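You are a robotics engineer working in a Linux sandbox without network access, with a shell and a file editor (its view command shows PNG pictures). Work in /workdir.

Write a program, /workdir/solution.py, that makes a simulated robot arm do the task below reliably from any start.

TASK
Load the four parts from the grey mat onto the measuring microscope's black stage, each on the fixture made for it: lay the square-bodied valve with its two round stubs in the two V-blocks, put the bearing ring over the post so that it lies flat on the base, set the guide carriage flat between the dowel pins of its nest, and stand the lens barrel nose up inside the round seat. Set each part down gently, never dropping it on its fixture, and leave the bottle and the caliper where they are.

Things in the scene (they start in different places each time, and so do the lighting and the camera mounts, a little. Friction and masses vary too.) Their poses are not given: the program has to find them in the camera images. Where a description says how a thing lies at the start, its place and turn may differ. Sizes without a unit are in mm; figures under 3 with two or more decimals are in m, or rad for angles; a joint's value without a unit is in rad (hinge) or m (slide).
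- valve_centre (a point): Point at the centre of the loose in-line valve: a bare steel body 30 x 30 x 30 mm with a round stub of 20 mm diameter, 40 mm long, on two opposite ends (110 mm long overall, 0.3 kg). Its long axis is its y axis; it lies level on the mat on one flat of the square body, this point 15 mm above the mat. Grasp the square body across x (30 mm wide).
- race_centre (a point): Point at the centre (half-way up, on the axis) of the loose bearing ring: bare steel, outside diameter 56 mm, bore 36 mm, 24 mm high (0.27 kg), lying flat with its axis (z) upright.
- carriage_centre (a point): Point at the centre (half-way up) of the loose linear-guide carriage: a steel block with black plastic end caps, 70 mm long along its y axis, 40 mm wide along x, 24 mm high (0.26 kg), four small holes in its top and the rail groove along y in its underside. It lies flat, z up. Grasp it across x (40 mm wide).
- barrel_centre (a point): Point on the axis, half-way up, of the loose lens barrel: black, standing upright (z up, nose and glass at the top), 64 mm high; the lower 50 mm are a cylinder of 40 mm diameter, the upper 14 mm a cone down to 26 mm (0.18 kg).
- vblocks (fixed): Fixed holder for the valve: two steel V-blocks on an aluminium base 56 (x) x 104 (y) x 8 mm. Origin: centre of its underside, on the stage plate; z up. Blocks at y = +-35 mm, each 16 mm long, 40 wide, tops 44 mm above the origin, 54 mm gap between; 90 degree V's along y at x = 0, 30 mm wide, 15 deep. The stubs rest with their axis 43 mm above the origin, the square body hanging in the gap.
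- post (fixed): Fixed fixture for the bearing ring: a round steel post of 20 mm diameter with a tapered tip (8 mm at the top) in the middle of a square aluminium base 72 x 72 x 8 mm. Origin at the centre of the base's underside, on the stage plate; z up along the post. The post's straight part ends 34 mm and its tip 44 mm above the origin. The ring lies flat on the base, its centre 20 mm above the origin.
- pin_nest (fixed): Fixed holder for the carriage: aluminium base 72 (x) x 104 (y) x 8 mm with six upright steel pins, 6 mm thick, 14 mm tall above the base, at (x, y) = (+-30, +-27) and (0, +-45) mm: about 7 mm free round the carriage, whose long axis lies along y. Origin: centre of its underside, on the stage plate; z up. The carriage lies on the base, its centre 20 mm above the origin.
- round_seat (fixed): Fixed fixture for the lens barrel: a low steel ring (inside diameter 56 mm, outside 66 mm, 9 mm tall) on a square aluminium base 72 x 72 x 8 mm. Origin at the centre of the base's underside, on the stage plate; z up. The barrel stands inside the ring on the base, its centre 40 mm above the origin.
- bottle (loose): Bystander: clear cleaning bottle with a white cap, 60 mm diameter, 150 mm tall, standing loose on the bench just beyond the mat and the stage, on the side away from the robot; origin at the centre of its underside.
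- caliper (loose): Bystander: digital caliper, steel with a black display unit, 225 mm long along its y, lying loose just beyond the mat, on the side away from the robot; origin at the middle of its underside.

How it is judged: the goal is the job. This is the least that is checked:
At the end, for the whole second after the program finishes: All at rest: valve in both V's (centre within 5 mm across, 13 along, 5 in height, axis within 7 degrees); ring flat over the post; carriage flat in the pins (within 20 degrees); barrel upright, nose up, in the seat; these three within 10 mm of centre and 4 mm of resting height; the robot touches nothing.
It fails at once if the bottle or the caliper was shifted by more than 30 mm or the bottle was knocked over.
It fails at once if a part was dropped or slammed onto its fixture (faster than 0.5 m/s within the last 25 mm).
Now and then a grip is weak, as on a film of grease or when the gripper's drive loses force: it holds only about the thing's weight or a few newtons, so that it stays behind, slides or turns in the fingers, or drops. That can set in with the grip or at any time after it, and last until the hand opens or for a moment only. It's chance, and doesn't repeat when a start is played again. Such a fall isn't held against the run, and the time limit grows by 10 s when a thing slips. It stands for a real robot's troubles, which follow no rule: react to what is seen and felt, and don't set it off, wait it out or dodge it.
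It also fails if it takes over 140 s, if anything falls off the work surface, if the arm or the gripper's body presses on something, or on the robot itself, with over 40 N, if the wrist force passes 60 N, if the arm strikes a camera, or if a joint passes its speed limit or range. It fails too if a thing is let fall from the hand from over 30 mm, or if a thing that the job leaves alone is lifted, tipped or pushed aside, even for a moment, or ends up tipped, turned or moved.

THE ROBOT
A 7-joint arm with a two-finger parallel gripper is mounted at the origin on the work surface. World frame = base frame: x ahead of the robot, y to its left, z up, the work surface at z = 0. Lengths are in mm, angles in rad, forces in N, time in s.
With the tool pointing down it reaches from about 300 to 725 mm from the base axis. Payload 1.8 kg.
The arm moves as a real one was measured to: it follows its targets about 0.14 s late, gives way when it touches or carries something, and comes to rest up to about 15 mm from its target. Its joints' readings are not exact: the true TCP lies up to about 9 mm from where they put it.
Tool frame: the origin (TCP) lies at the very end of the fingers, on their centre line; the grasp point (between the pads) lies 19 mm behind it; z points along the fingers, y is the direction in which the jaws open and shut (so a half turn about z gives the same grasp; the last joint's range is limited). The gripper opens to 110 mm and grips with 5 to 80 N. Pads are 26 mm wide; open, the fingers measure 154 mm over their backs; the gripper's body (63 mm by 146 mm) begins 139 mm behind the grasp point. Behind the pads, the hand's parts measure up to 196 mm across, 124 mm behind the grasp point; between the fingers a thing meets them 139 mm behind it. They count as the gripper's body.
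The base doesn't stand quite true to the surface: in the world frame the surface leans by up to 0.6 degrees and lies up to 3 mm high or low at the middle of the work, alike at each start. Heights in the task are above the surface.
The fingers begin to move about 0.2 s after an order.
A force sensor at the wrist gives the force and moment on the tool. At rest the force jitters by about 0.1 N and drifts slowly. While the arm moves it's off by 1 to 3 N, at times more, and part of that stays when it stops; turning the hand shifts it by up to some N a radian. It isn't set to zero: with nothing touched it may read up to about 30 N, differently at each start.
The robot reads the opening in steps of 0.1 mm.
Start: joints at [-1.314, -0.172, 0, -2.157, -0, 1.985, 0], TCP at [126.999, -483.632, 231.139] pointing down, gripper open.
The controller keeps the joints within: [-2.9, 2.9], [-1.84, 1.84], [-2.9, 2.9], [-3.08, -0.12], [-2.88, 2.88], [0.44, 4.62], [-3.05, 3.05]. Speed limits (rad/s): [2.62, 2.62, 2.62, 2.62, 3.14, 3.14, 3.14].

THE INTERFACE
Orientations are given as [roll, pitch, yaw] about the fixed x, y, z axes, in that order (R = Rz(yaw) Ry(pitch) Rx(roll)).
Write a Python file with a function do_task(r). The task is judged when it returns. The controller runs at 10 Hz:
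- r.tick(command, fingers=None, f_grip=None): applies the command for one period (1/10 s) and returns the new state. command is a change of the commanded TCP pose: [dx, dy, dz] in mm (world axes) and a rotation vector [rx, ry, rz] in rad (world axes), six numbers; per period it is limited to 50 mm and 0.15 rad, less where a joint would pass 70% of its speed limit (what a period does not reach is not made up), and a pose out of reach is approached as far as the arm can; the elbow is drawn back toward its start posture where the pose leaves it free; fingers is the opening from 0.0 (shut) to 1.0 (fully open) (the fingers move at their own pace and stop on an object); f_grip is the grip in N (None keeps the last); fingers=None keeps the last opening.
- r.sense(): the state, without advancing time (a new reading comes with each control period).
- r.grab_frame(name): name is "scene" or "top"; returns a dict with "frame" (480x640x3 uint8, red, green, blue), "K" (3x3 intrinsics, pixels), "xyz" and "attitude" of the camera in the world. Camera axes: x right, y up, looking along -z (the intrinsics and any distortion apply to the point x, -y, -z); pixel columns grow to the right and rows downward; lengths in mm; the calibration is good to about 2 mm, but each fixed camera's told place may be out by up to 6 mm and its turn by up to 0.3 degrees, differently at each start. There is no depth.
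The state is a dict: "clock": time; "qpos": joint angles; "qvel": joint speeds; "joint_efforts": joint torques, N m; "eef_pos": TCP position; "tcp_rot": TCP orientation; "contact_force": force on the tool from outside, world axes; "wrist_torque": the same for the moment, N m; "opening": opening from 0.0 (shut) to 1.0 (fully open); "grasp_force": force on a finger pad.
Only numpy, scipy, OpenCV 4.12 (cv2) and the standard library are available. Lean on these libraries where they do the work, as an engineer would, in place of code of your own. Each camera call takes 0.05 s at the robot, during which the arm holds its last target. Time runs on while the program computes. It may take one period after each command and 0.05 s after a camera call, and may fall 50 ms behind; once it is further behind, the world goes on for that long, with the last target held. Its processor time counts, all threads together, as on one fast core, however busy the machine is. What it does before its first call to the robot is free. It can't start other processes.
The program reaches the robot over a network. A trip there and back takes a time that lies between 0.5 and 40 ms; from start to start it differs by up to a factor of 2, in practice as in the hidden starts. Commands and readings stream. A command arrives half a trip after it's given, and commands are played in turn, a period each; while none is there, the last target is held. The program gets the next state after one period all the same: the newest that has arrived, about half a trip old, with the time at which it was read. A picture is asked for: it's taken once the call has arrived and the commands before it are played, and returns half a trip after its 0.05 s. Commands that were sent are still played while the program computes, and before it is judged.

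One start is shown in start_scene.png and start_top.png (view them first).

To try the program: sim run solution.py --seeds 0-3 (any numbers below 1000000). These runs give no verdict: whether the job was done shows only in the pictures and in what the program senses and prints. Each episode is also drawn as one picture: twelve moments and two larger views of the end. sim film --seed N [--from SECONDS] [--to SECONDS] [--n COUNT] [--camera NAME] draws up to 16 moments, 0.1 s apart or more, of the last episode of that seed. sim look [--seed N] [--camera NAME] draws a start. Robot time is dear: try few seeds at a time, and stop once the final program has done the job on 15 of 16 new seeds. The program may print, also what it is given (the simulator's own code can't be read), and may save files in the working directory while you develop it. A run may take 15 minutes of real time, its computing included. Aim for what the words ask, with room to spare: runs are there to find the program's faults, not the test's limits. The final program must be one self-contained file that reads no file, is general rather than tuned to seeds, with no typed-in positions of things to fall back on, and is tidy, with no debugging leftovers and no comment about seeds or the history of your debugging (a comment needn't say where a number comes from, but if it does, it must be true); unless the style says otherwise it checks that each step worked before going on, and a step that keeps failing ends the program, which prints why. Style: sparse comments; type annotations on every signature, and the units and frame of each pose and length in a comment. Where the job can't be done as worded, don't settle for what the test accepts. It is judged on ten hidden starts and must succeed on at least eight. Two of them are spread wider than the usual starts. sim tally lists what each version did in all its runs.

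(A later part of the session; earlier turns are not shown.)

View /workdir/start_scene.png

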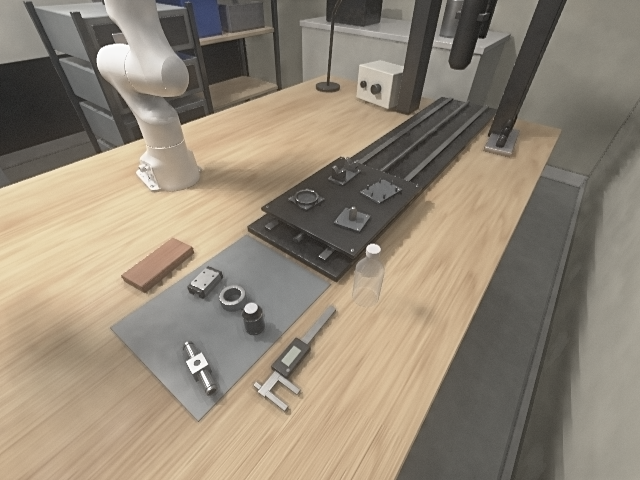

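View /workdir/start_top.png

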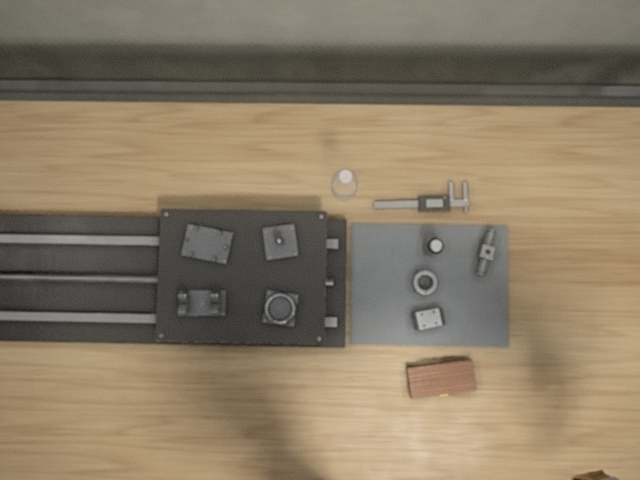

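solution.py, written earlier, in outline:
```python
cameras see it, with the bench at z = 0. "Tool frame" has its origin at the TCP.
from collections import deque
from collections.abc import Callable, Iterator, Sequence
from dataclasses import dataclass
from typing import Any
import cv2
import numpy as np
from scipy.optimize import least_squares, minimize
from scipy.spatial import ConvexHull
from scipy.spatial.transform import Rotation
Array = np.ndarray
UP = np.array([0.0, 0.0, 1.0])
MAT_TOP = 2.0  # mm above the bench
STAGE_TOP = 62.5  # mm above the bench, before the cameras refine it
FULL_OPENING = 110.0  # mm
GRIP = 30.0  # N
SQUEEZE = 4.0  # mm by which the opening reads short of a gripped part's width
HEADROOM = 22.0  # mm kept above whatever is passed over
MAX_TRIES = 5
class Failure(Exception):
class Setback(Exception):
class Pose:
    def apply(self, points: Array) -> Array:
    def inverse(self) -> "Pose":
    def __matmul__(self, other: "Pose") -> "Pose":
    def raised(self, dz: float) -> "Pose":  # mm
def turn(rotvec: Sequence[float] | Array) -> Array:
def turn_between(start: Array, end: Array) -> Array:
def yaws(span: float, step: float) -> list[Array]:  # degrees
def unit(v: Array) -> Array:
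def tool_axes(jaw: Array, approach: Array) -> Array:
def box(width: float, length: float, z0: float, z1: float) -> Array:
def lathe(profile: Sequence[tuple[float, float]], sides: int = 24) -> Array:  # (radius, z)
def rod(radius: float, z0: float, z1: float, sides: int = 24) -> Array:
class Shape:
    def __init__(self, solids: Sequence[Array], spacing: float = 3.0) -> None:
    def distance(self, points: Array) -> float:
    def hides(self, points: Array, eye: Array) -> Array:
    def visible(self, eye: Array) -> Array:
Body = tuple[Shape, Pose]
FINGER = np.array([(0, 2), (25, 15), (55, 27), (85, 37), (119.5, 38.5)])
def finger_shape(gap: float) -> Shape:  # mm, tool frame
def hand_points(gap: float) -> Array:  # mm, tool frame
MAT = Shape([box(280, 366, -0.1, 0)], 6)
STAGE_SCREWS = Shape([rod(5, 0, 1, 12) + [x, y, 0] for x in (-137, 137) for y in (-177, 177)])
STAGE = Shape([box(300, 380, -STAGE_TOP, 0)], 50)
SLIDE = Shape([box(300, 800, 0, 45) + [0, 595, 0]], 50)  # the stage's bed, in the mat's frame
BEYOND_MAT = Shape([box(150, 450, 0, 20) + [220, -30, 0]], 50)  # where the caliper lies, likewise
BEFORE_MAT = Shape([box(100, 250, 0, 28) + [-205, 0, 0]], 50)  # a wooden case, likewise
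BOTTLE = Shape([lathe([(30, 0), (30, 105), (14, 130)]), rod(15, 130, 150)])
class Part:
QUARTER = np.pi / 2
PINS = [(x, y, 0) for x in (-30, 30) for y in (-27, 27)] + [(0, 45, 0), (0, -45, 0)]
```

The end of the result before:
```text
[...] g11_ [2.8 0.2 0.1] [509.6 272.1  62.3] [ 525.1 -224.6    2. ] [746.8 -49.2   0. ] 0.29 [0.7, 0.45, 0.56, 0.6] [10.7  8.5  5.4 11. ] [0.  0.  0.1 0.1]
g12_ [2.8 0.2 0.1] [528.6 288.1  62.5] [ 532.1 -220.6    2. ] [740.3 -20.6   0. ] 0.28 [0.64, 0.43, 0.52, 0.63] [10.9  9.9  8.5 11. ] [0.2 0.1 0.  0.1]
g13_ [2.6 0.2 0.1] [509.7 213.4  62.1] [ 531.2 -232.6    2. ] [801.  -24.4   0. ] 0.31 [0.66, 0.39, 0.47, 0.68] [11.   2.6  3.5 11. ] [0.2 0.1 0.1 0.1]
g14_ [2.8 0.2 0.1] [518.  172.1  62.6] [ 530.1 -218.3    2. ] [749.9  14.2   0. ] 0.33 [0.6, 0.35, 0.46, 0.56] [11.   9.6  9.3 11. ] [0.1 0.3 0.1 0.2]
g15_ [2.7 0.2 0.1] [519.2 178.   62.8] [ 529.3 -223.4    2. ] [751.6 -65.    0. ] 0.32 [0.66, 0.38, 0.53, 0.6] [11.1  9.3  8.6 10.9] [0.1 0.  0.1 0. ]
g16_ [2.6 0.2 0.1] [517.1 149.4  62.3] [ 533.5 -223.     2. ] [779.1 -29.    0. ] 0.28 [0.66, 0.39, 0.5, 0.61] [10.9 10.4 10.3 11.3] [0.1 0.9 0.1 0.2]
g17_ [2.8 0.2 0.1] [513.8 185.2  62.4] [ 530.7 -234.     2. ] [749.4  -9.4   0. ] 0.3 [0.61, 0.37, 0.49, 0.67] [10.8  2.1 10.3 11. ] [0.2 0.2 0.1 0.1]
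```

```bash
cd /workdir; cat solution.py dev/rec.py > dev/run.py; sim run dev/run.py --seeds 0-1
```

```text
seed 0: ran (68.24 s, 2.79 s of it while the program computed)
  peaks (forces smoothed over 0.04 s; joint_speed as a share of its limit): {'wrist_N': 6.6, 'joint_speed': 0.48}
  printed:
      14.1 s  barrel 10.9 64
      24.1 s  height 0.7 err [ 1.69  0.42 -7.67  0.01 -0.    0.  ] inhand [ -1.3   0.  -15.3] off [-4.4  1.5 -7. ]
      26.6 s  barrel True [-7.6 -1.   0.7] [ 0.   -0.01  1.  ]
      26.6 s  ring 11.0 80
      38.0 s  height 2.5 err [-1.21 -0.62 -6.73  0.03  0.    0.  ] inhand [-0.2  0.  -8.7] off [-3.4  2.5 -7. ]
      40.6 s  ring True [ 0.7 -5.9  2.5] [ 0.01 -0.03  1.  ]
      40.6 s  valve 9.6 54
      51.9 s  height 0.5 err [  1.4   -0.45 -11.49   0.01  -0.02  -0.  ] inhand [  1.5   0.  -11.6] off [-3.8  2.6 -7. ]
      54.3 s  valve True [ 1.8 -4.3 -0.9] [0.22 0.01 0.98]
      54.3 s  carriage 9.4 64
      64.6 s  height 0.1 err [-1.11 -0.22 -6.51 -0.02 -0.01 -0.  ] inhand [  0.4   0.  -11.8] off [-5.8  2.2 -6.6]
      66.7 s  carriage True [ 2.2 -4.6  0.1] [-0.    0.02  1.  ]
      66.7 s  all four parts are seated
    log 51196_0
seed 1: ran (73.35 s, 3.08 s of it while the program computed)
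  peaks (forces smoothed over 0.04 s; joint_speed as a share of its limit): {'wrist_N': 7.68, 'joint_speed': 0.45}
  printed:
      13.8 s  barrel 11.1 64
      23.4 s  height -0.9 err [-2.48 -0.82 -8.29 -0.01  0.01  0.  ] inhand [ -2.    0.  -14.6] off [-7.2  3.4 -6.3]
      25.6 s  barrel True [-1.  -3.9 -0.9] [0.01 0.02 1.  ]
      25.6 s  valve 10.4 54
      36.5 s  height 2.2 err [ -1.69  -0.4  -11.15   0.03   0.     0.  ] inhand [ -0.4   0.  -11.6] off [-6.1  4.  -7.3]
      39.1 s  valve True [ 0.8 -8.1  2.3] [-0.   -0.03  1.  ]
      39.1 s  ring 9.8 80
      43.9 s  ring: it slipped out of the fingers
      45.5 s  ring False [-185.3 -162.5  -68.2] [0. 0. 1.]
      45.5 s  ring 9.8 80
      55.2 s  height 1.6 err [-1.06  0.2  -5.8   0.01 -0.01 -0.01] inhand [ 0.3  0.  -7.3] off [-6.8  3.3 -6.8]
      57.7 s  ring True [ 1.3 -4.6  1.6] [-0.01  0.01  1.  ]
      57.7 s  carriage 9.7 64
      69.5 s  height -0.9 err [-0.53 -0.46 -7.73 -0.    0.    0.  ] inhand [-0.8 -0.  -9.9] off [-7.1  3.7 -7.1]
      71.8 s  carriage True [-2.9  2.6 -0.9] [ 0. -0.  1.]
      71.8 s  all four parts are seated
    log 49435_0
seed 0 drawn, picture: /workdir/pics/film_23_0.png
seed 1 drawn, picture: /workdir/pics/film_23_1.png
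2 run
```

View /workdir/pics/film_23_0.png

```bash
cd /workdir; cat > dev/show.py <<'E'
import pickle,numpy as np,sys
from scipy.spatial.transform import Rotation as Ro
np.set_printoptions(suppress=True,precision=1,linewidth=200)
log=pickle.load(open(f'logs/{sys.argv[1]}.pkl','rb'))
for a,b in zip(sys.argv[2::2],sys.argv[3::2]):
  t=0
  for l in log:
    if l[0]=='t':
        s=l[1];t=s['clock']
        if float(a)<=t<=float(b): print(round(t,1),l[2],s['eef_pos'],'e',l[4]*[1,1,1,100,100,100],'F',s['contact_force'],(s['wrist_torque']*100).round(),round(l[5]*110),round(s['opening']*110,1),round(s['grasp_force'],1))
    elif float(a)<=t<=float(b): print('   frame',l[1])
  print()
E
python3 dev/show.py 51196_0 16.2 18.6 20.6 25; python3 dev/show.py 49435_0 42 44.3
```

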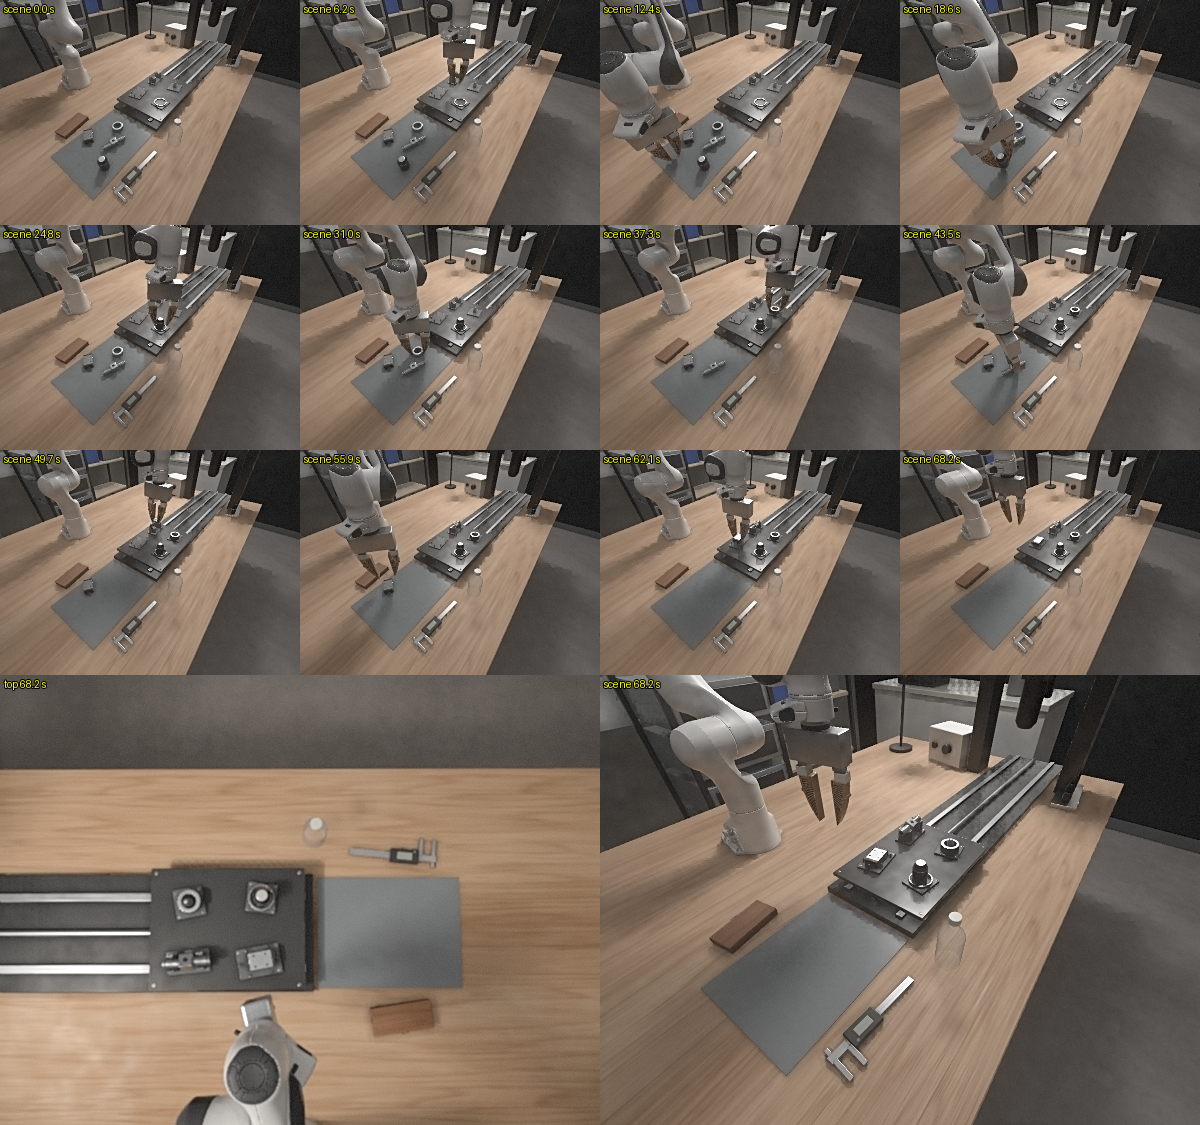

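```text
16.2 [ 611.9 -313.1   86. ] [ 615.7 -315.5   90.9] e [ 3.1  0.3  5.3 -0.4 -0.1 -0.8] F [ 1.4  3.7 -8.2] [7. 1. 1.] 64 64.0 0.0
16.3 [ 611.9 -313.1   80.7] [ 616.6 -316.    91.9] e [ 0.9  3.5  4.5 -0.2 -0.3 -0.3] F [ 1.5  3.8 -7.5] [ 8. -1.  1.] 64 64.0 0.0
16.4 [ 611.9 -313.1   72.9] [ 616.4 -316.    91.4] e [ 0.1  4.   1.5 -0.1 -0.2 -0. ] F [ 0.6  3.8 -7. ] [10.  3.  1.] 64 64.0 0.0
16.5 [ 611.9 -313.1   63.4] [ 615.5 -315.4   88.2] e [ 0.2  3.9 -3.3 -0.1 -0.2  0.2] F [ 1.3  4.4 -6.9] [11.  4.  1.] 64 64.0 0.0
16.6 [ 611.9 -313.1   53. ] [ 615.4 -314.8   81.9] e [ 1.2  3.4 -8.  -0.3 -0.6  0.3] F [ 0.7  3.8 -7. ] [10.  3.  1.] 64 64.0 0.0
16.7 [ 611.9 -313.1   42.6] [ 616.8 -314.5   72.8] e [  1.3   2.8 -11.2  -0.5  -1.    0.4] F [ 0.7  4.9 -7.3] [10.  0.  1.] 64 64.0 0.0
16.8 [ 611.9 -313.1   33.1] [ 618.1 -313.8   61.3] e [ -0.1   2.4 -12.4  -0.5  -1.    0.4] F [ 1.9  4.7 -7.2] [10. -1.  1.] 64 64.0 0.0
16.9 [ 611.9 -313.1   25.3] [ 618.8 -313.    49.3] e [ -1.4   1.7 -11.3  -0.5  -1.1   0.3] F [ 2.7  4.5 -7.7] [10. -2.  1.] 64 64.0 0.0
17.0 [ 611.9 -313.1   20. ] [ 618.8 -312.3   38.5] e [-2.   0.9 -8.9 -0.5 -1.2  0.3] F [ 1.3  4.1 -8. ] [11. -3.  1.] 64 64.0 0.0
17.1 [ 611.9 -313.1   18. ] [ 618.3 -311.8   30.6] e [-1.9  0.1 -6.  -0.5 -1.3  0.2] F [ 1.9  4.5 -7.6] [11. -3.  1.] 64 64.0 0.0
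17.2 [ 611.9 -313.1   18. ] [ 617.7 -311.6   26.5] e [-1.4 -0.3 -3.4 -0.5 -1.4  0.1] F [ 1.6  3.9 -8.5] [11. -1.  1.] 64 64.0 0.0
17.3 [ 611.9 -313.1   18. ] [ 617.5 -311.5   25.8] e [-0.8 -0.5 -1.3 -0.6 -1.5  0.1] F [ 0.9  4.2 -7.7] [11.  2.  0.] 64 64.0 0.0
17.4 [ 611.9 -313.1   18. ] [ 617.8 -311.7   25.9] e [-0.6 -0.6 -0.6 -0.6 -1.5  0.1] F [ 1.   4.1 -7.4] [ 9. -1.  1.] 64 64.0 0.0
   frame scene
17.6 [ 611.9 -313.1   18. ] [ 617.9 -311.8   25.9] e [-1.  -0.2 -0.6 -0.5 -1.5  0.1] F [ 1.2  4.3 -8.1] [ 9. -1.  0.] 42 64.0 0.0
17.7 [ 611.9 -313.1   18. ] [ 617.9 -311.8   25.9] e [-1.1 -0.1 -0.6 -0.5 -1.4  0.1] F [ 1.1  3.9 -7.6] [ 9. -1.  0.] 0 64.0 0.0
17.8 [ 611.9 -313.1   18. ] [ 617.9 -311.8   25.9] e [-1.1 -0.1 -0.6 -0.5 -1.4  0.1] F [ 1.   4.  -7.7] [10.  0.  1.] 0 48.4 0.0
17.9 [ 611.9 -313.1   18. ] [ 617.9 -311.9   25.9] e [-1.1 -0.1 -0.6 -0.5 -1.4  0.1] F [ 1.2  4.2 -7.6] [14.  1.  0.] 0 37.3 30.0
18.0 [ 611.9 -313.1   18. ] [ 617.9 -311.9   25.9] e [-1.1  0.1 -0.7 -0.4 -1.4  0.1] F [ 1.1  4.3 -7.6] [22. -3.  0.] 0 37.3 30.0
18.1 [ 611.9 -313.1   18. ] [ 617.9 -311.9   25.9] e [-1.1  0.1 -0.7 -0.4 -1.4  0.1] F [ 1.2  4.7 -7.3] [24. -4.  0.] 0 37.3 30.0
18.2 [ 613.  -313.1   22.5] [ 617.9 -311.9   25.9] e [-1.1  0.1 -0.7 -0.4 -1.4  0.1] F [ 1.3  4.6 -7.5] [19. -2.  1.] 0 37.3 30.0
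18.3 [ 613.  -313.1   32. ] [ 617.9 -312.    26.1] e [-1.1  0.1 -0.7 -0.4 -1.4  0.1] F [  1.1   4.3 -10.1] [10. -1.  0.] 0 37.3 30.0
18.4 [ 613.  -313.1   44.4] [ 618.4 -312.2   27.3] e [-0.   0.   3.7 -0.4 -1.4  0.1] F [  1.2   4.  -10.2] [11.  2.  1.] 0 37.3 30.0
18.5 [ 613.  -313.1   56.8] [ 619.6 -312.8   32.9] e [-0.6  0.3 12.  -0.3 -1.3  0.1] F [  1.5   4.2 -11.8] [ 9. -5.  0.] 0 37.3 30.0
18.6 [ 613.  -313.1   66.3] [ 619.8 -312.8   43.5] e [-1.8  0.9 18.8 -0.1 -0.8  0.1] F [ 0.6  4.8 -9.8] [10. -1.  0.] 0 37.3 30.0

20.7 [615.2  88.6 131. ] [611.7  80.8 134.8] e [ 8.1  5.2  5.3  0.1  0.1 -2.1] F [  2.1   4.6 -10.6] [18. -0.  3.] 0 37.3 30.0
   frame scene
20.8 [615.2  88.6 129.4] [613.7  78.9 138.6] e [ 7.6  6.5  3.4  0.1  0.1 -1.3] F [ 1.7  4.4 -9.3] [16. -2.  2.] 0 37.3 30.0
20.9 [615.2  88.6 125.3] [614.7  79.2 139.9] e [ 5.6  8.5 -0.4  0.2  0.2 -0.4] F [  1.8   4.2 -10.1] [16. -3.  3.] 0 37.3 30.0
21.0 [615.2  88.6 119.6] [614.6  80.4 139.8] e [ 4.7  8.2 -3.3  0.2  0.3  0. ] F [ 1.9  4.6 -9.5] [18. -6.  3.] 0 37.3 30.0
21.1 [615.2  88.6 113.4] [613.6  82.3 137.5] e [ 4.7  7.  -7.3  0.3  0.3  0.2] F [ 2.   5.2 -9.1] [18. -0.  3.] 0 37.3 30.0
21.2 [615.2  88.6 107.8] [613.1  84.6 132.5] e [  5.7   5.1 -10.7   0.3  -0.    0.3] F [ 2.9  4.3 -9.3] [19.  1.  3.] 0 37.3 30.0
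21.3 [615.2  88.6 103.6] [614.2  86.9 125.5] e [  6.2   2.7 -11.9   0.4  -0.5   0.3] F [ 2.7  4.9 -9.5] [22. -3.  3.] 0 37.3 30.0
21.4 [615.2  88.6 102. ] [615.6  88.4 117.8] e [  5.2   0.5 -10.5   0.3  -0.6   0.3] F [ 1.6  5.1 -9.9] [23. -4.  3.] 0 37.3 30.0
21.5 [615.2  88.6 102. ] [617.1  89.  111.7] e [ 3.8 -1.1 -7.   0.3 -0.7  0.2] F [  1.    5.3 -10.1] [23. -4.  3.] 0 37.3 30.0
21.6 [615.2  88.6 102. ] [618.8  88.8 108.4] e [ 2.3 -1.7 -2.5  0.3 -0.9  0.2] F [  2.1   4.9 -10.5] [21. -6.  3.] 0 37.3 30.0
21.7 [615.2  88.6 102. ] [620.6  88.  107.7] e [ 0.6 -1.4  0.9  0.4 -1.1  0.3] F [  2.1   4.9 -10.1] [21. -6.  3.] 0 37.3 30.0
21.8 [615.2  88.6 102. ] [622.1  87.3 108.5] e [-1.2 -0.7  1.5  0.4 -1.   0.4] F [ 2.5  5.  -9.5] [20. -6.  3.] 0 37.3 30.0
21.9 [615.2  88.6 102. ] [623.1  86.8 109.2] e [-2.8  0.1  0.7  0.5 -0.8  0.5] F [ 2.   4.6 -9. ] [19. -5.  3.] 0 37.3 30.0
22.0 [615.2  88.6 102. ] [623.2  86.6 109.3] e [-3.7  0.6 -0.   0.5 -0.6  0.6] F [ 1.8  4.7 -9.7] [20. -1.  4.] 0 37.3 30.0
22.1 [615.2  88.6 102. ] [623.1  86.9 109.3] e [-3.8  0.8 -0.1  0.6 -0.6  0.6] F [ 1.8  4.6 -9.8] [20. -3.  4.] 0 37.3 30.0
22.2 [615.2  88.6 102. ] [623.1  87.3 109.3] e [-3.8  0.5 -0.1  0.6 -0.6  0.5] F [ 1.6  4.7 -9.4] [21. -4.  4.] 0 37.3 30.0
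22.3 [615.2  88.6 102. ] [623.   87.8 109.3] e [-3.7  0.1 -0.1  0.7 -0.6  0.5] F [ 2.1  5.  -9.7] [22. -4.  3.] 0 37.3 30.0
22.4 [615.2  88.6 102. ] [622.9  88.1 109.3] e [-3.6 -0.4 -0.   0.8 -0.6  0.4] F [ 2.   5.  -9.6] [23. -3.  3.] 0 37.3 30.0
22.5 [615.2  88.6 102. ] [622.9  88.1 109.2] e [-3.6 -0.7 -0.   0.8 -0.6  0.3] F [ 2.   4.8 -9.9] [23. -3.  3.] 0 37.3 30.0
22.6 [615.2  88.6 102. ] [622.9  88.  109.2] e [-3.6 -0.8 -0.   0.9 -0.5  0.3] F [ 1.8  4.6 -9.9] [22. -3.  4.] 0 37.3 30.0
   frame scene
22.8 [615.2  88.6  99.8] [622.5  87.6 108.8] e [-3.3 -0.9 -0.2  0.9 -0.5  0.3] F [ 2.1  4.7 -9.9] [23. -7.  3.] 0 37.3 30.0
22.9 [615.2  88.6  97.6] [621.6  87.2 107.7] e [-2.9 -0.5  0.3  1.  -0.6  0.3] F [ 2.4  5.4 -9.5] [23. -4.  3.] 0 37.3 30.0
23.0 [615.2  88.6  95.4] [620.5  86.8 105.9] e [-2.  -0.1 -0.9  1.1 -0.8  0.3] F [ 1.3  5.  -9.9] [21. -5.  2.] 0 37.3 30.0
23.1 [615.2  88.6  93.2] [619.5  86.5 103.6] e [-0.9  0.3 -1.2  1.1 -0.9  0.4] F [ 1.7  4.6 -9.7] [20. -5.  3.] 0 37.3 30.0
23.2 [615.2  88.6  91. ] [618.5  86.4 101.4] e [ 0.1  0.6 -1.1  1.2 -0.9  0.4] F [  1.3   4.7 -10.1] [23. -4.  3.] 0 37.3 30.0
23.3 [615.2  88.6  88.8] [617.7  86.4  99.6] e [ 1.1  0.7 -1.2  1.2 -1.   0.3] F [ 1.9  4.9 -9.6] [23. -4.  3.] 0 37.3 30.0
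23.4 [615.2  88.6  86.6] [617.2  86.5  98.1] e [ 1.9  0.7 -1.5  1.2 -0.9  0.3] F [ 1.9  4.8 -9.9] [23. -4.  3.] 0 37.3 30.0
23.5 [615.2  88.6  84.4] [616.9  86.6  97. ] e [ 2.4  0.6 -2.3  1.2 -0.9  0.2] F [ 2.   5.2 -9.7] [23. -4.  3.] 0 37.3 30.0
23.6 [615.2  88.6  82.2] [616.8  86.7  95.8] e [ 2.8  0.5 -3.3  1.3 -0.8  0.2] F [ 2.5  4.7 -9.4] [22. -3.  3.] 0 37.3 30.0
23.7 [615.2  88.6  80. ] [617.2  86.7  94.6] e [ 2.8  0.4 -4.4  1.3 -0.8  0.2] F [-0.   3.9 -3.2] [13. 47.  6.] 0 37.3 30.0
23.8 [615.2  88.6  80. ] [617.8  86.6  94.7] e [ 2.4  0.4 -5.3  1.3 -0.7  0.2] F [ 1.4  4.6 -6.9] [22. 17.  4.] 0 37.3 30.0
23.9 [615.2  88.6  80. ] [617.9  86.7  94.7] e [ 1.8  0.5 -7.6  1.3 -0.5  0.2] F [ 1.4  4.6 -7.2] [23. 20.  4.] 0 37.3 30.0
24.0 [615.2  88.6  86.7] [617.9  86.7  94.7] e [ 1.7  0.4 -7.7  1.3 -0.5  0.2] F [ 1.3  4.6 -6.9] [24. 19.  3.] 0 37.3 30.0
24.1 [615.2  88.6  86.7] [617.9  86.7  94.7] e [ 1.7  0.4 -7.6  1.4 -0.5  0.2] F [ 1.4  4.6 -7.5] [25. 17.  4.] 0 37.3 30.0
24.2 [615.2  88.6  86.7] [617.9  86.7  94.7] e [ 1.7  0.4 -1.   1.4 -0.5  0.2] F [ 1.3  4.6 -7.4] [27. 17.  4.] 54 37.3 30.0
24.3 [615.2  88.6  86.7] [617.9  86.7  94.7] e [ 1.7  0.4 -1.   1.4 -0.5  0.1] F [ 1.5  4.6 -7.4] [28. 18.  4.] 54 37.3 30.0
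24.4 [615.2  88.6  86.7] [618.   86.6  94.8] e [ 1.7  0.4 -1.   1.5 -0.5  0.1] F [ 1.9  4.6 -7.7] [20. -1.  4.] 54 49.9 0.0
24.5 [615.2  88.6  86.7] [618.2  86.4  94.9] e [ 1.6  0.5 -1.1  1.5 -0.5  0.1] F [ 1.9  4.5 -7.7] [22. -1.  3.] 54 53.5 0.0
24.6 [615.2  88.6  91.9] [618.5  86.2  95.1] e [ 1.4  0.7 -1.2  1.5 -0.4  0.2] F [ 1.9  4.7 -7.2] [22.  2.  3.] 54 53.9 0.0
24.7 [615.2  88.6 105. ] [620.2  86.4  96.6] e [ 1.1  0.9 -1.4  1.5 -0.4  0.2] F [ 1.2  5.  -8.5] [23.  2.  3.] 54 54.0 0.0
24.8 [615.2  88.6 121.9] [622.8  86.6 101.8] e [-0.5  0.7  2.3  1.5 -0.   0.2] F [ 0.9  3.9 -8.8] [24. -2.  4.] 54 54.0 0.0
24.9 [615.2  88.6 138.9] [624.2  86.3 113. ] e [-3.2  0.5 10.2  1.5  0.3  0.2] F [ 2.3  5.2 -9.3] [23. -1.  4.] 54 54.0 0.0
25.0 [615.2  88.6 152. ] [625.1  85.8 129.5] e [-4.6  0.8 15.9  1.6  0.3  0.3] F [ 1.   3.3 -8.4] [23. -1.  4.] 54 54.0 0.0

42.0 [ 431.6 -103.3    6. ] [ 436.  -105.6   11.1] e [ 2.5 -0.4 -1.1  0.6 -0.8  0.7] F [ 0.2 -4.4 -1.9] [-0. -7.  5.] 80 80.0 0.0
42.1 [ 431.6 -103.3    6. ] [ 436.2 -105.6   11.1] e [ 2.7 -0.3  0.9  0.6 -0.9  0.8] F [ 0.2 -4.6 -1.5] [ 0. -7.  5.] 80 80.0 0.0
42.2 [ 431.6 -103.3    6. ] [ 436.5 -105.5   11.1] e [ 2.5 -0.3  0.9  0.7 -0.9  0.8] F [ 0.2 -4.5 -1.7] [-1. -7.  6.] 80 80.0 0.0
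42.3 [ 431.6 -103.3    6. ] [ 436.7 -105.4   11.1] e [ 2.2 -0.4  0.9  0.7 -0.8  0.7] F [ 0.5 -4.6 -1.8] [-0. -8.  5.] 80 80.0 0.0
42.4 [ 431.6 -103.3    6. ] [ 436.8 -105.2   11.2] e [ 2.1 -0.5  0.9  0.6 -0.8  0.7] F [ 0.  -4.6 -1.6] [ 0. -7.  5.] 80 80.0 0.0
42.5 [ 431.6 -103.3    6. ] [ 437.  -105.1   11.3] e [ 1.9 -0.7  0.8  0.6 -0.8  0.7] F [ 0.3 -4.8 -1.8] [ 0. -8.  6.] 80 80.0 0.0
42.6 [ 431.6 -103.3    6. ] [ 437.6 -105.2   11.6] e [ 1.7 -0.8  0.7  0.6 -0.7  0.6] F [ 0.1 -4.3 -1.9] [ 0. -6.  6.] 80 80.0 0.0
   frame scene
42.8 [ 431.6 -103.3    6. ] [ 438.8 -105.5   12.3] e [ 1.2 -0.4  0.5  0.6 -0.6  0.6] F [ 0.1 -4.7 -2. ] [-1. -7.  4.] 58 80.0 0.0
42.9 [ 431.6 -103.3    6. ] [ 439.3 -105.5   12.5] e [-0.  -0.1 -0.2  0.7 -0.4  0.7] F [ 0.  -4.8 -2.3] [ 0. -7.  5.] 0 80.0 0.0
43.0 [ 431.6 -103.3    6. ] [ 439.5 -105.4   12.7] e [-0.5 -0.  -0.5  0.7 -0.4  0.6] F [ 0.2 -4.9 -2.3] [ 0. -7.  6.] 0 64.4 0.0
43.1 [ 431.6 -103.3    6. ] [ 439.6 -105.3   12.7] e [-0.7 -0.1 -0.6  0.7 -0.3  0.6] F [-0.1 -4.7 -2.7] [-2. -6.  5.] 0 52.4 30.0
43.2 [ 431.6 -103.3    6. ] [ 439.6 -105.3   12.7] e [-0.8 -0.2 -0.6  0.7 -0.3  0.6] F [-0.3 -4.4 -2.5] [-2. -5.  6.] 0 52.4 30.0
43.3 [ 431.6 -103.3    6. ] [ 439.6 -105.3   12.7] e [-0.8 -0.2 -0.6  0.7 -0.3  0.6] F [-0.1 -4.5 -2.3] [-3. -5.  6.] 0 52.4 30.0
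43.4 [ 432.5 -103.1   11.5] [ 439.6 -105.3   12.7] e [-0.8 -0.2 -0.6  0.7 -0.3  0.6] F [-0.3 -4.5 -2.7] [-4.  6.  5.] 0 52.4 30.0
43.5 [ 432.5 -103.1   23.8] [ 439.9 -105.3   12.9] e [-0.9 -0.2 -0.6  0.7 -0.3  0.6] F [-0.4 -4.3 -5.1] [ 1. -8.  5.] 0 52.4 30.0
43.6 [ 432.5 -103.1   39.8] [ 440.1 -105.2   14.8] e [-0.3 -0.   4.7  0.6 -0.3  0.6] F [-0.8 -4.4 -5.7] [ 1. -8.  5.] 0 52.4 30.0
43.7 [ 432.5 -103.1   55.8] [ 441.1 -105.4   21.7] e [-0.6 -0.1 15.1  0.5 -0.8  0.6] F [ 0.5 -5.4 -5.6] [  1. -12.   6.] 0 52.4 30.0
43.8 [ 432.5 -103.1   68.1] [ 443.2 -105.7   34.9] e [-1.6  0.  24.1  0.3 -1.4  0.6] F [-0.3 -4.3 -3.6] [ -1. -13.   6.] 0 51.7 24.6
43.9 [ 432.5 -103.1   73. ] [ 445.7 -106.1   51.6] e [-3.7  0.3 26.9  0.1 -1.6  0.7] F [-0.2 -4.5 -1.8] [-2. -5.  5.] 0 37.9 0.0
44.0 [ 432.5 -103.1   73. ] [ 448.  -106.4   67.2] e [-6.2  0.7 22.5 -0.  -1.1  0.8] F [ 1.1 -4.  -0.3] [ -3. -11.   6.] 80 4.6 0.0
44.1 [ 432.5 -103.1   73. ] [ 448.9 -106.5   77.4] e [-8.6  0.9 11.8 -0.  -0.   0.9] F [-0.2 -4.9 -0.2] [-1. -3.  5.] 80 0.6 0.0
44.2 [ 432.5 -103.1   73. ] [ 449.2 -106.6   81.5] e [-9.4  1.   1.5  0.   0.9  1. ] F [ 0.1 -4.4 -0.9] [-1. -4.  5.] 80 20.3 0.0
44.3 [ 432.5 -103.1   73. ] [ 449.  -106.5   81.5] e [-9.8  1.  -2.5  0.1  1.2  1. ] F [-0.2 -4.6 -2.1] [-2. -7.  6.] 80 59.4 0.0
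```

```bash
cd /workdir; cat > dev/an.py <<'E'
import sys; sys.path.insert(0,'.')
from solution import *
import solution,pickle,glob,time
np.set_printoptions(suppress=True,precision=1,linewidth=200)
class Q:
    def __init__(s,fr): s.fr=list(fr)
    def grab_frame(s,n): return s.fr.pop(0)
def load(name):
    log=pickle.load(open(f'logs/{name}.pkl','rb')); fr=[l for l in log if l[0]=='f']
    return log,fr,Scene(Q([l[2] for l in fr[:4]]))
def crop(frame,view,p,bodies,k=6,S=360,gain=1.4):
    m=view.project(p);M=np.array([[k,0,S/2-k*m[0]],[0,k,S/2-k*m[1]]])
    im=cv2.convertScaleAbs(cv2.warpAffine(frame[...,::-1].copy(),M,(S,S),flags=cv2.INTER_CUBIC),alpha=gain)
    for (sh,po,cov),c in zip(bodies,((0,255,0),(0,0,255),(255,128,0))):
        for u in Outline(sh,po,view,cov).pixels:
            u=(M@[*u,1]).round().astype(int); cv2.rectangle(im,tuple(u),tuple(u+1),c,-1)
    return im
def sheet(ims,n,f='/tmp/o.png'):
    ims=ims+[ims[0]*0]*(-len(ims)%n); cv2.imwrite(f,np.vstack([np.hstack(ims[i:i+n]) for i in range(0,len(ims),n)]))
E
cat > dev/t5.py <<'E'
from an import *
ims=[]
for name in sys.argv[1:]:
    log,fr,sc=load(name)
    sc.parts={p:Pose(*fr[-1][3]['parts'][p.name]) for p in PARTS}
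    sc.robot=Q([l[2] for l in fr[-3:]]); sc.update()
    for v,f in ((sc.top,fr[-2]),(sc.side,fr[-1])):
        for p in PARTS: ims.append(crop(f[2]['frame'],v,sc.parts[p].p,[(p.shape,sc.parts[p],sc.covers(sc.parts[p].p)),(p.fixture,sc.fixtures[p],[(p.shape,sc.parts[p])])],6,400))
    for p in PARTS: print(name,p.name,sc.parts[p].p-sc.seat(p).p,round(sc.track(p,sc.parts[p])[0]/sc.clarity[p],2))
sheet(ims,4)
E
python3 dev/t5.py 51196_0 49435_0
```

View /tmp/o.png

```text
51196_0 ring [ 1.8 -5.7  2.5] 1.0
51196_0 valve [ 2.  -3.7 -0.9] 1.02
51196_0 carriage [ 3.  -4.1  0.1] 0.89
51196_0 barrel [ 0.1 -7.6  0.7] 0.96
49435_0 ring [ 2.  -4.3  1.6] 1.04
49435_0 valve [ 3.3 -7.6  2.3] 0.77
49435_0 carriage [ 2.5 -3.  -0.9] 0.82
49435_0 barrel [ 3.7 -1.7 -0.9] 0.93
```

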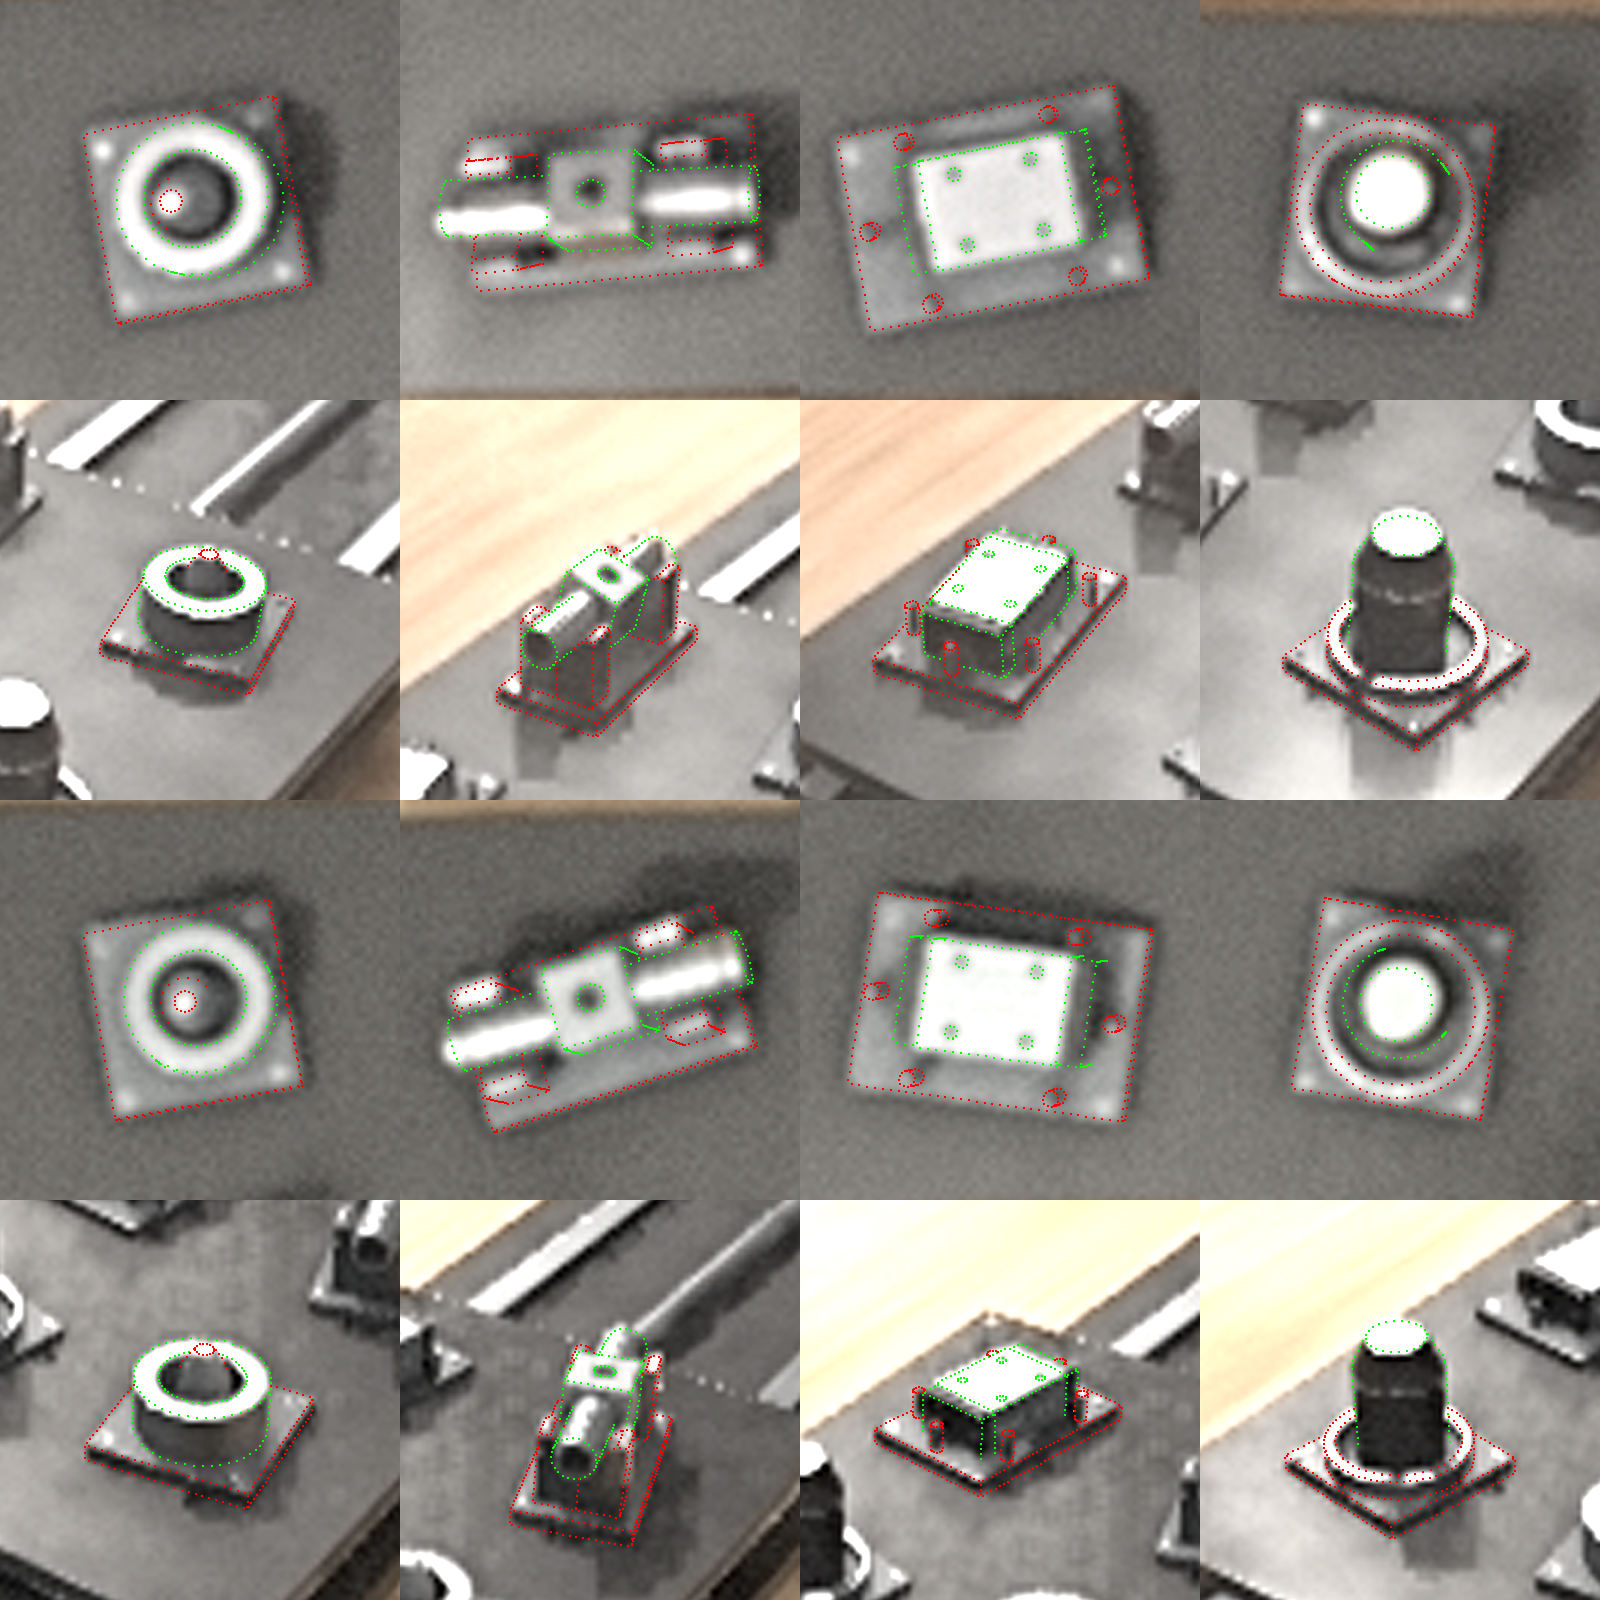

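```bash
cd /workdir; cat > dev/t6.py <<'E'
from an import *
def rd(s): return Pose(s['eef_pos'],Rotation.from_euler('xyz',s['tcp_rot']).as_matrix())
ims=[]
for name in sys.argv[1:]:
    log,fr,sc=load(name); first=dict(sc.parts)
    sights=[]
    for i,l in enumerate(fr[4:],4):
        if l[1]=='scene' and fr[i-1][1]!='top':
            ex=l[3]; v=View(Q([l[2]]),'scene',sc.side.pose); tool=Pose(*ex['tool']); s=ex['state']
            sh=finger_shape(s['opening']*110+(4 if ex['held'] else 0))
            _,r=Outline(sh,tool,v).sweep(9 if len(sights)<1 else 4); score,seen=refine(sh,r,[v],SLIDING)
            ray=unit(seen.p-v.pose.p); ac=unit(np.cross(ray,UP))
            o=v.lift(v.project(seen.p),s['eef_pos'][2]-6.8)-s['eef_pos']
            print(round(s['clock'],1),s['eef_pos'],round(score,2),'side',round(abs(ac@seen.R[:,1]),2),'off',o,'v',np.abs(s['qvel']).max().round(2),ex['held'] is not None)
            if len(sights) in(1,3,5,7): ims.append(crop(l[2]['frame'],v,seen.p+[0,0,20],[(sh,seen,[])],7,450,1.5))
            sights.append(1)
sheet(ims,4)
E
python3 dev/t6.py 51196_0 49435_0
```

View /tmp/o.png

```text
6.1 [537.3 172.3 124.5] 0.49 side 1.0 off [-3.6  0.8 -6.8] v 0.26 False
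8.4 [540.9 176.1  69.7] 0.46 side 1.0 off [-4.   1.3 -6.8] v 0.1 False
11.6 [ 491.2 -353.7   62. ] 0.53 side 1.0 off [-5.4  0.2 -6.8] v 0.11 False
14.1 [ 495.3 -361.6    8.6] 0.45 side 1.0 off [-7.6  0.1 -6.8] v 0.02 False
16.0 [ 613.5 -312.4   90.1] 0.47 side 0.99 off [-3.5 -2.1 -6.8] v 0.15 False
17.4 [ 617.8 -311.7   25.9] 0.36 side 0.99 off [-4.4 -1.7 -6.8] v 0.01 False
20.7 [611.7  80.8 134.8] 0.45 side 0.99 off [-4.   1.1 -6.8] v 0.06 True
22.6 [622.9  88.  109.2] 0.36 side 0.99 off [-4.9  2.1 -6.8] v 0.02 True
28.4 [ 512.  -136.2   62.2] 0.5 side 0.99 off [-6.7  0.9 -6.8] v 0.07 False
30.1 [ 514.5 -136.2   10.7] 0.46 side 0.99 off [-5.7 -0.1 -6.8] v 0.04 False
33.4 [606.1 255.5 148.9] 0.51 side 1.0 off [-3.7  5.2 -6.8] v 0.1 True
35.4 [608.5 263.8 118.1] 0.47 side 1.0 off [-3.   2.3 -6.8] v 0.03 True
42.6 [ 569.5 -213.    62.5] 0.34 side 0.23 off [-2.3 -3.3 -6.8] v 0.09 False
44.3 [ 570.6 -211.8   11.4] 0.18 side 0.21 off [-1.5 -3.9 -6.8] v 0.05 False
47.8 [457.9 252.5 155.3] 0.49 side 0.87 off [-3.4  2.3 -6.8] v 0.09 True
49.7 [466.7 266.2 123.6] 0.48 side 0.88 off [-3.8  2.6 -6.8] v 0.05 True
56.2 [ 445.  -256.    63.8] 0.52 side 0.96 off [-7.1  1.4 -6.8] v 0.2 False
57.9 [ 447.1 -257.     8.4] 0.47 side 0.97 off [-6.6  1.  -6.8] v 0.1 False
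60.9 [457.   78.1 125.5] 0.47 side 0.86 off [-8.2  4.2 -6.8] v 0.06 True
62.9 [469.6  93.9  96.8] 0.44 side 0.86 off [-7.4  3.9 -6.8] v 0.05 True
6.2 [522.8 173.3 124.5] 0.63 side 1.0 off [-6.   2.  -6.8] v 0.26 False
8.4 [527.3 177.   69.5] 0.5 side 1.0 off [-6.5  2.5 -6.8] v 0.1 False
11.3 [ 448.1 -263.4   64.3] 0.54 side 1.0 off [-6.3  3.2 -6.8] v 0.08 False
13.8 [ 454.9 -275.8    7.8] 0.51 side 1.0 off [-7.3  3.8 -6.8] v 0.03 False
15.9 [ 539.7 -112.1   97.7] 0.48 side 1.0 off [-6.4  2.8 -6.8] v 0.08 False
17.8 [ 550.4 -109.2   25.9] 0.54 side 1.0 off [-6.8  2.6 -6.8] v 0.01 False
20.5 [467.9  73.7 135.8] 0.58 side 0.99 off [-9.2  5.9 -6.8] v 0.05 True
21.8 [471.1  81.  109.8] 0.56 side 0.99 off [-8.9  5.1 -6.8] v 0.04 True
27.7 [ 560.  -227.9   61.5] 0.53 side 0.91 off [-5.3  2.4 -6.8] v 0.1 False
29.3 [ 560.5 -228.    10.7] 0.5 side 0.9 off [-6.4  2.1 -6.8] v 0.05 False
32.7 [594.2 239.5 149.2] 0.43 side 0.99 off [-4.9  3.6 -6.8] v 0.1 True
34.7 [602.3 249.5 123.4] 0.35 side 0.99 off [-6.   3.5 -6.8] v 0.03 True
40.8 [ 435.7 -106.3   71.5] 0.43 side 0.17 off [-6.7  1.6 -6.8] v 0.09 False
42.6 [ 437.6 -105.2   11.6] 0.36 side 0.14 off [-4.8 -0.4 -6.8] v 0.03 False
47.0 [ 439.  -102.2   69.2] 0.4 side 0.19 off [-6.9  2.5 -6.8] v 0.08 False
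48.6 [ 441.6 -101.    11.6] 0.37 side 0.17 off [-6.4  0.8 -6.8] v 0.01 False
51.6 [597.9  86.3 144.4] 0.47 side 0.99 off [-7.3  5.2 -6.8] v 0.09 True
52.7 [597.8  86.7 123.6] 0.48 side 0.99 off [-7.3  4.3 -6.8] v 0.03 True
60.1 [ 543.7 -339.4   62.9] 0.49 side 0.97 off [-4.8  1.7 -6.8] v 0.14 False
61.8 [ 545.2 -341.4    9.9] 0.48 side 0.97 off [-6.   2.8 -6.8] v 0.05 False
65.8 [453.2 243.1 127.2] 0.47 side 0.72 off [-8.6  6.7 -6.8] v 0.11 True
67.7 [466.2 254.3  97.6] 0.45 side 0.75 off [-8.1  4.8 -6.8] v 0.06 True
```

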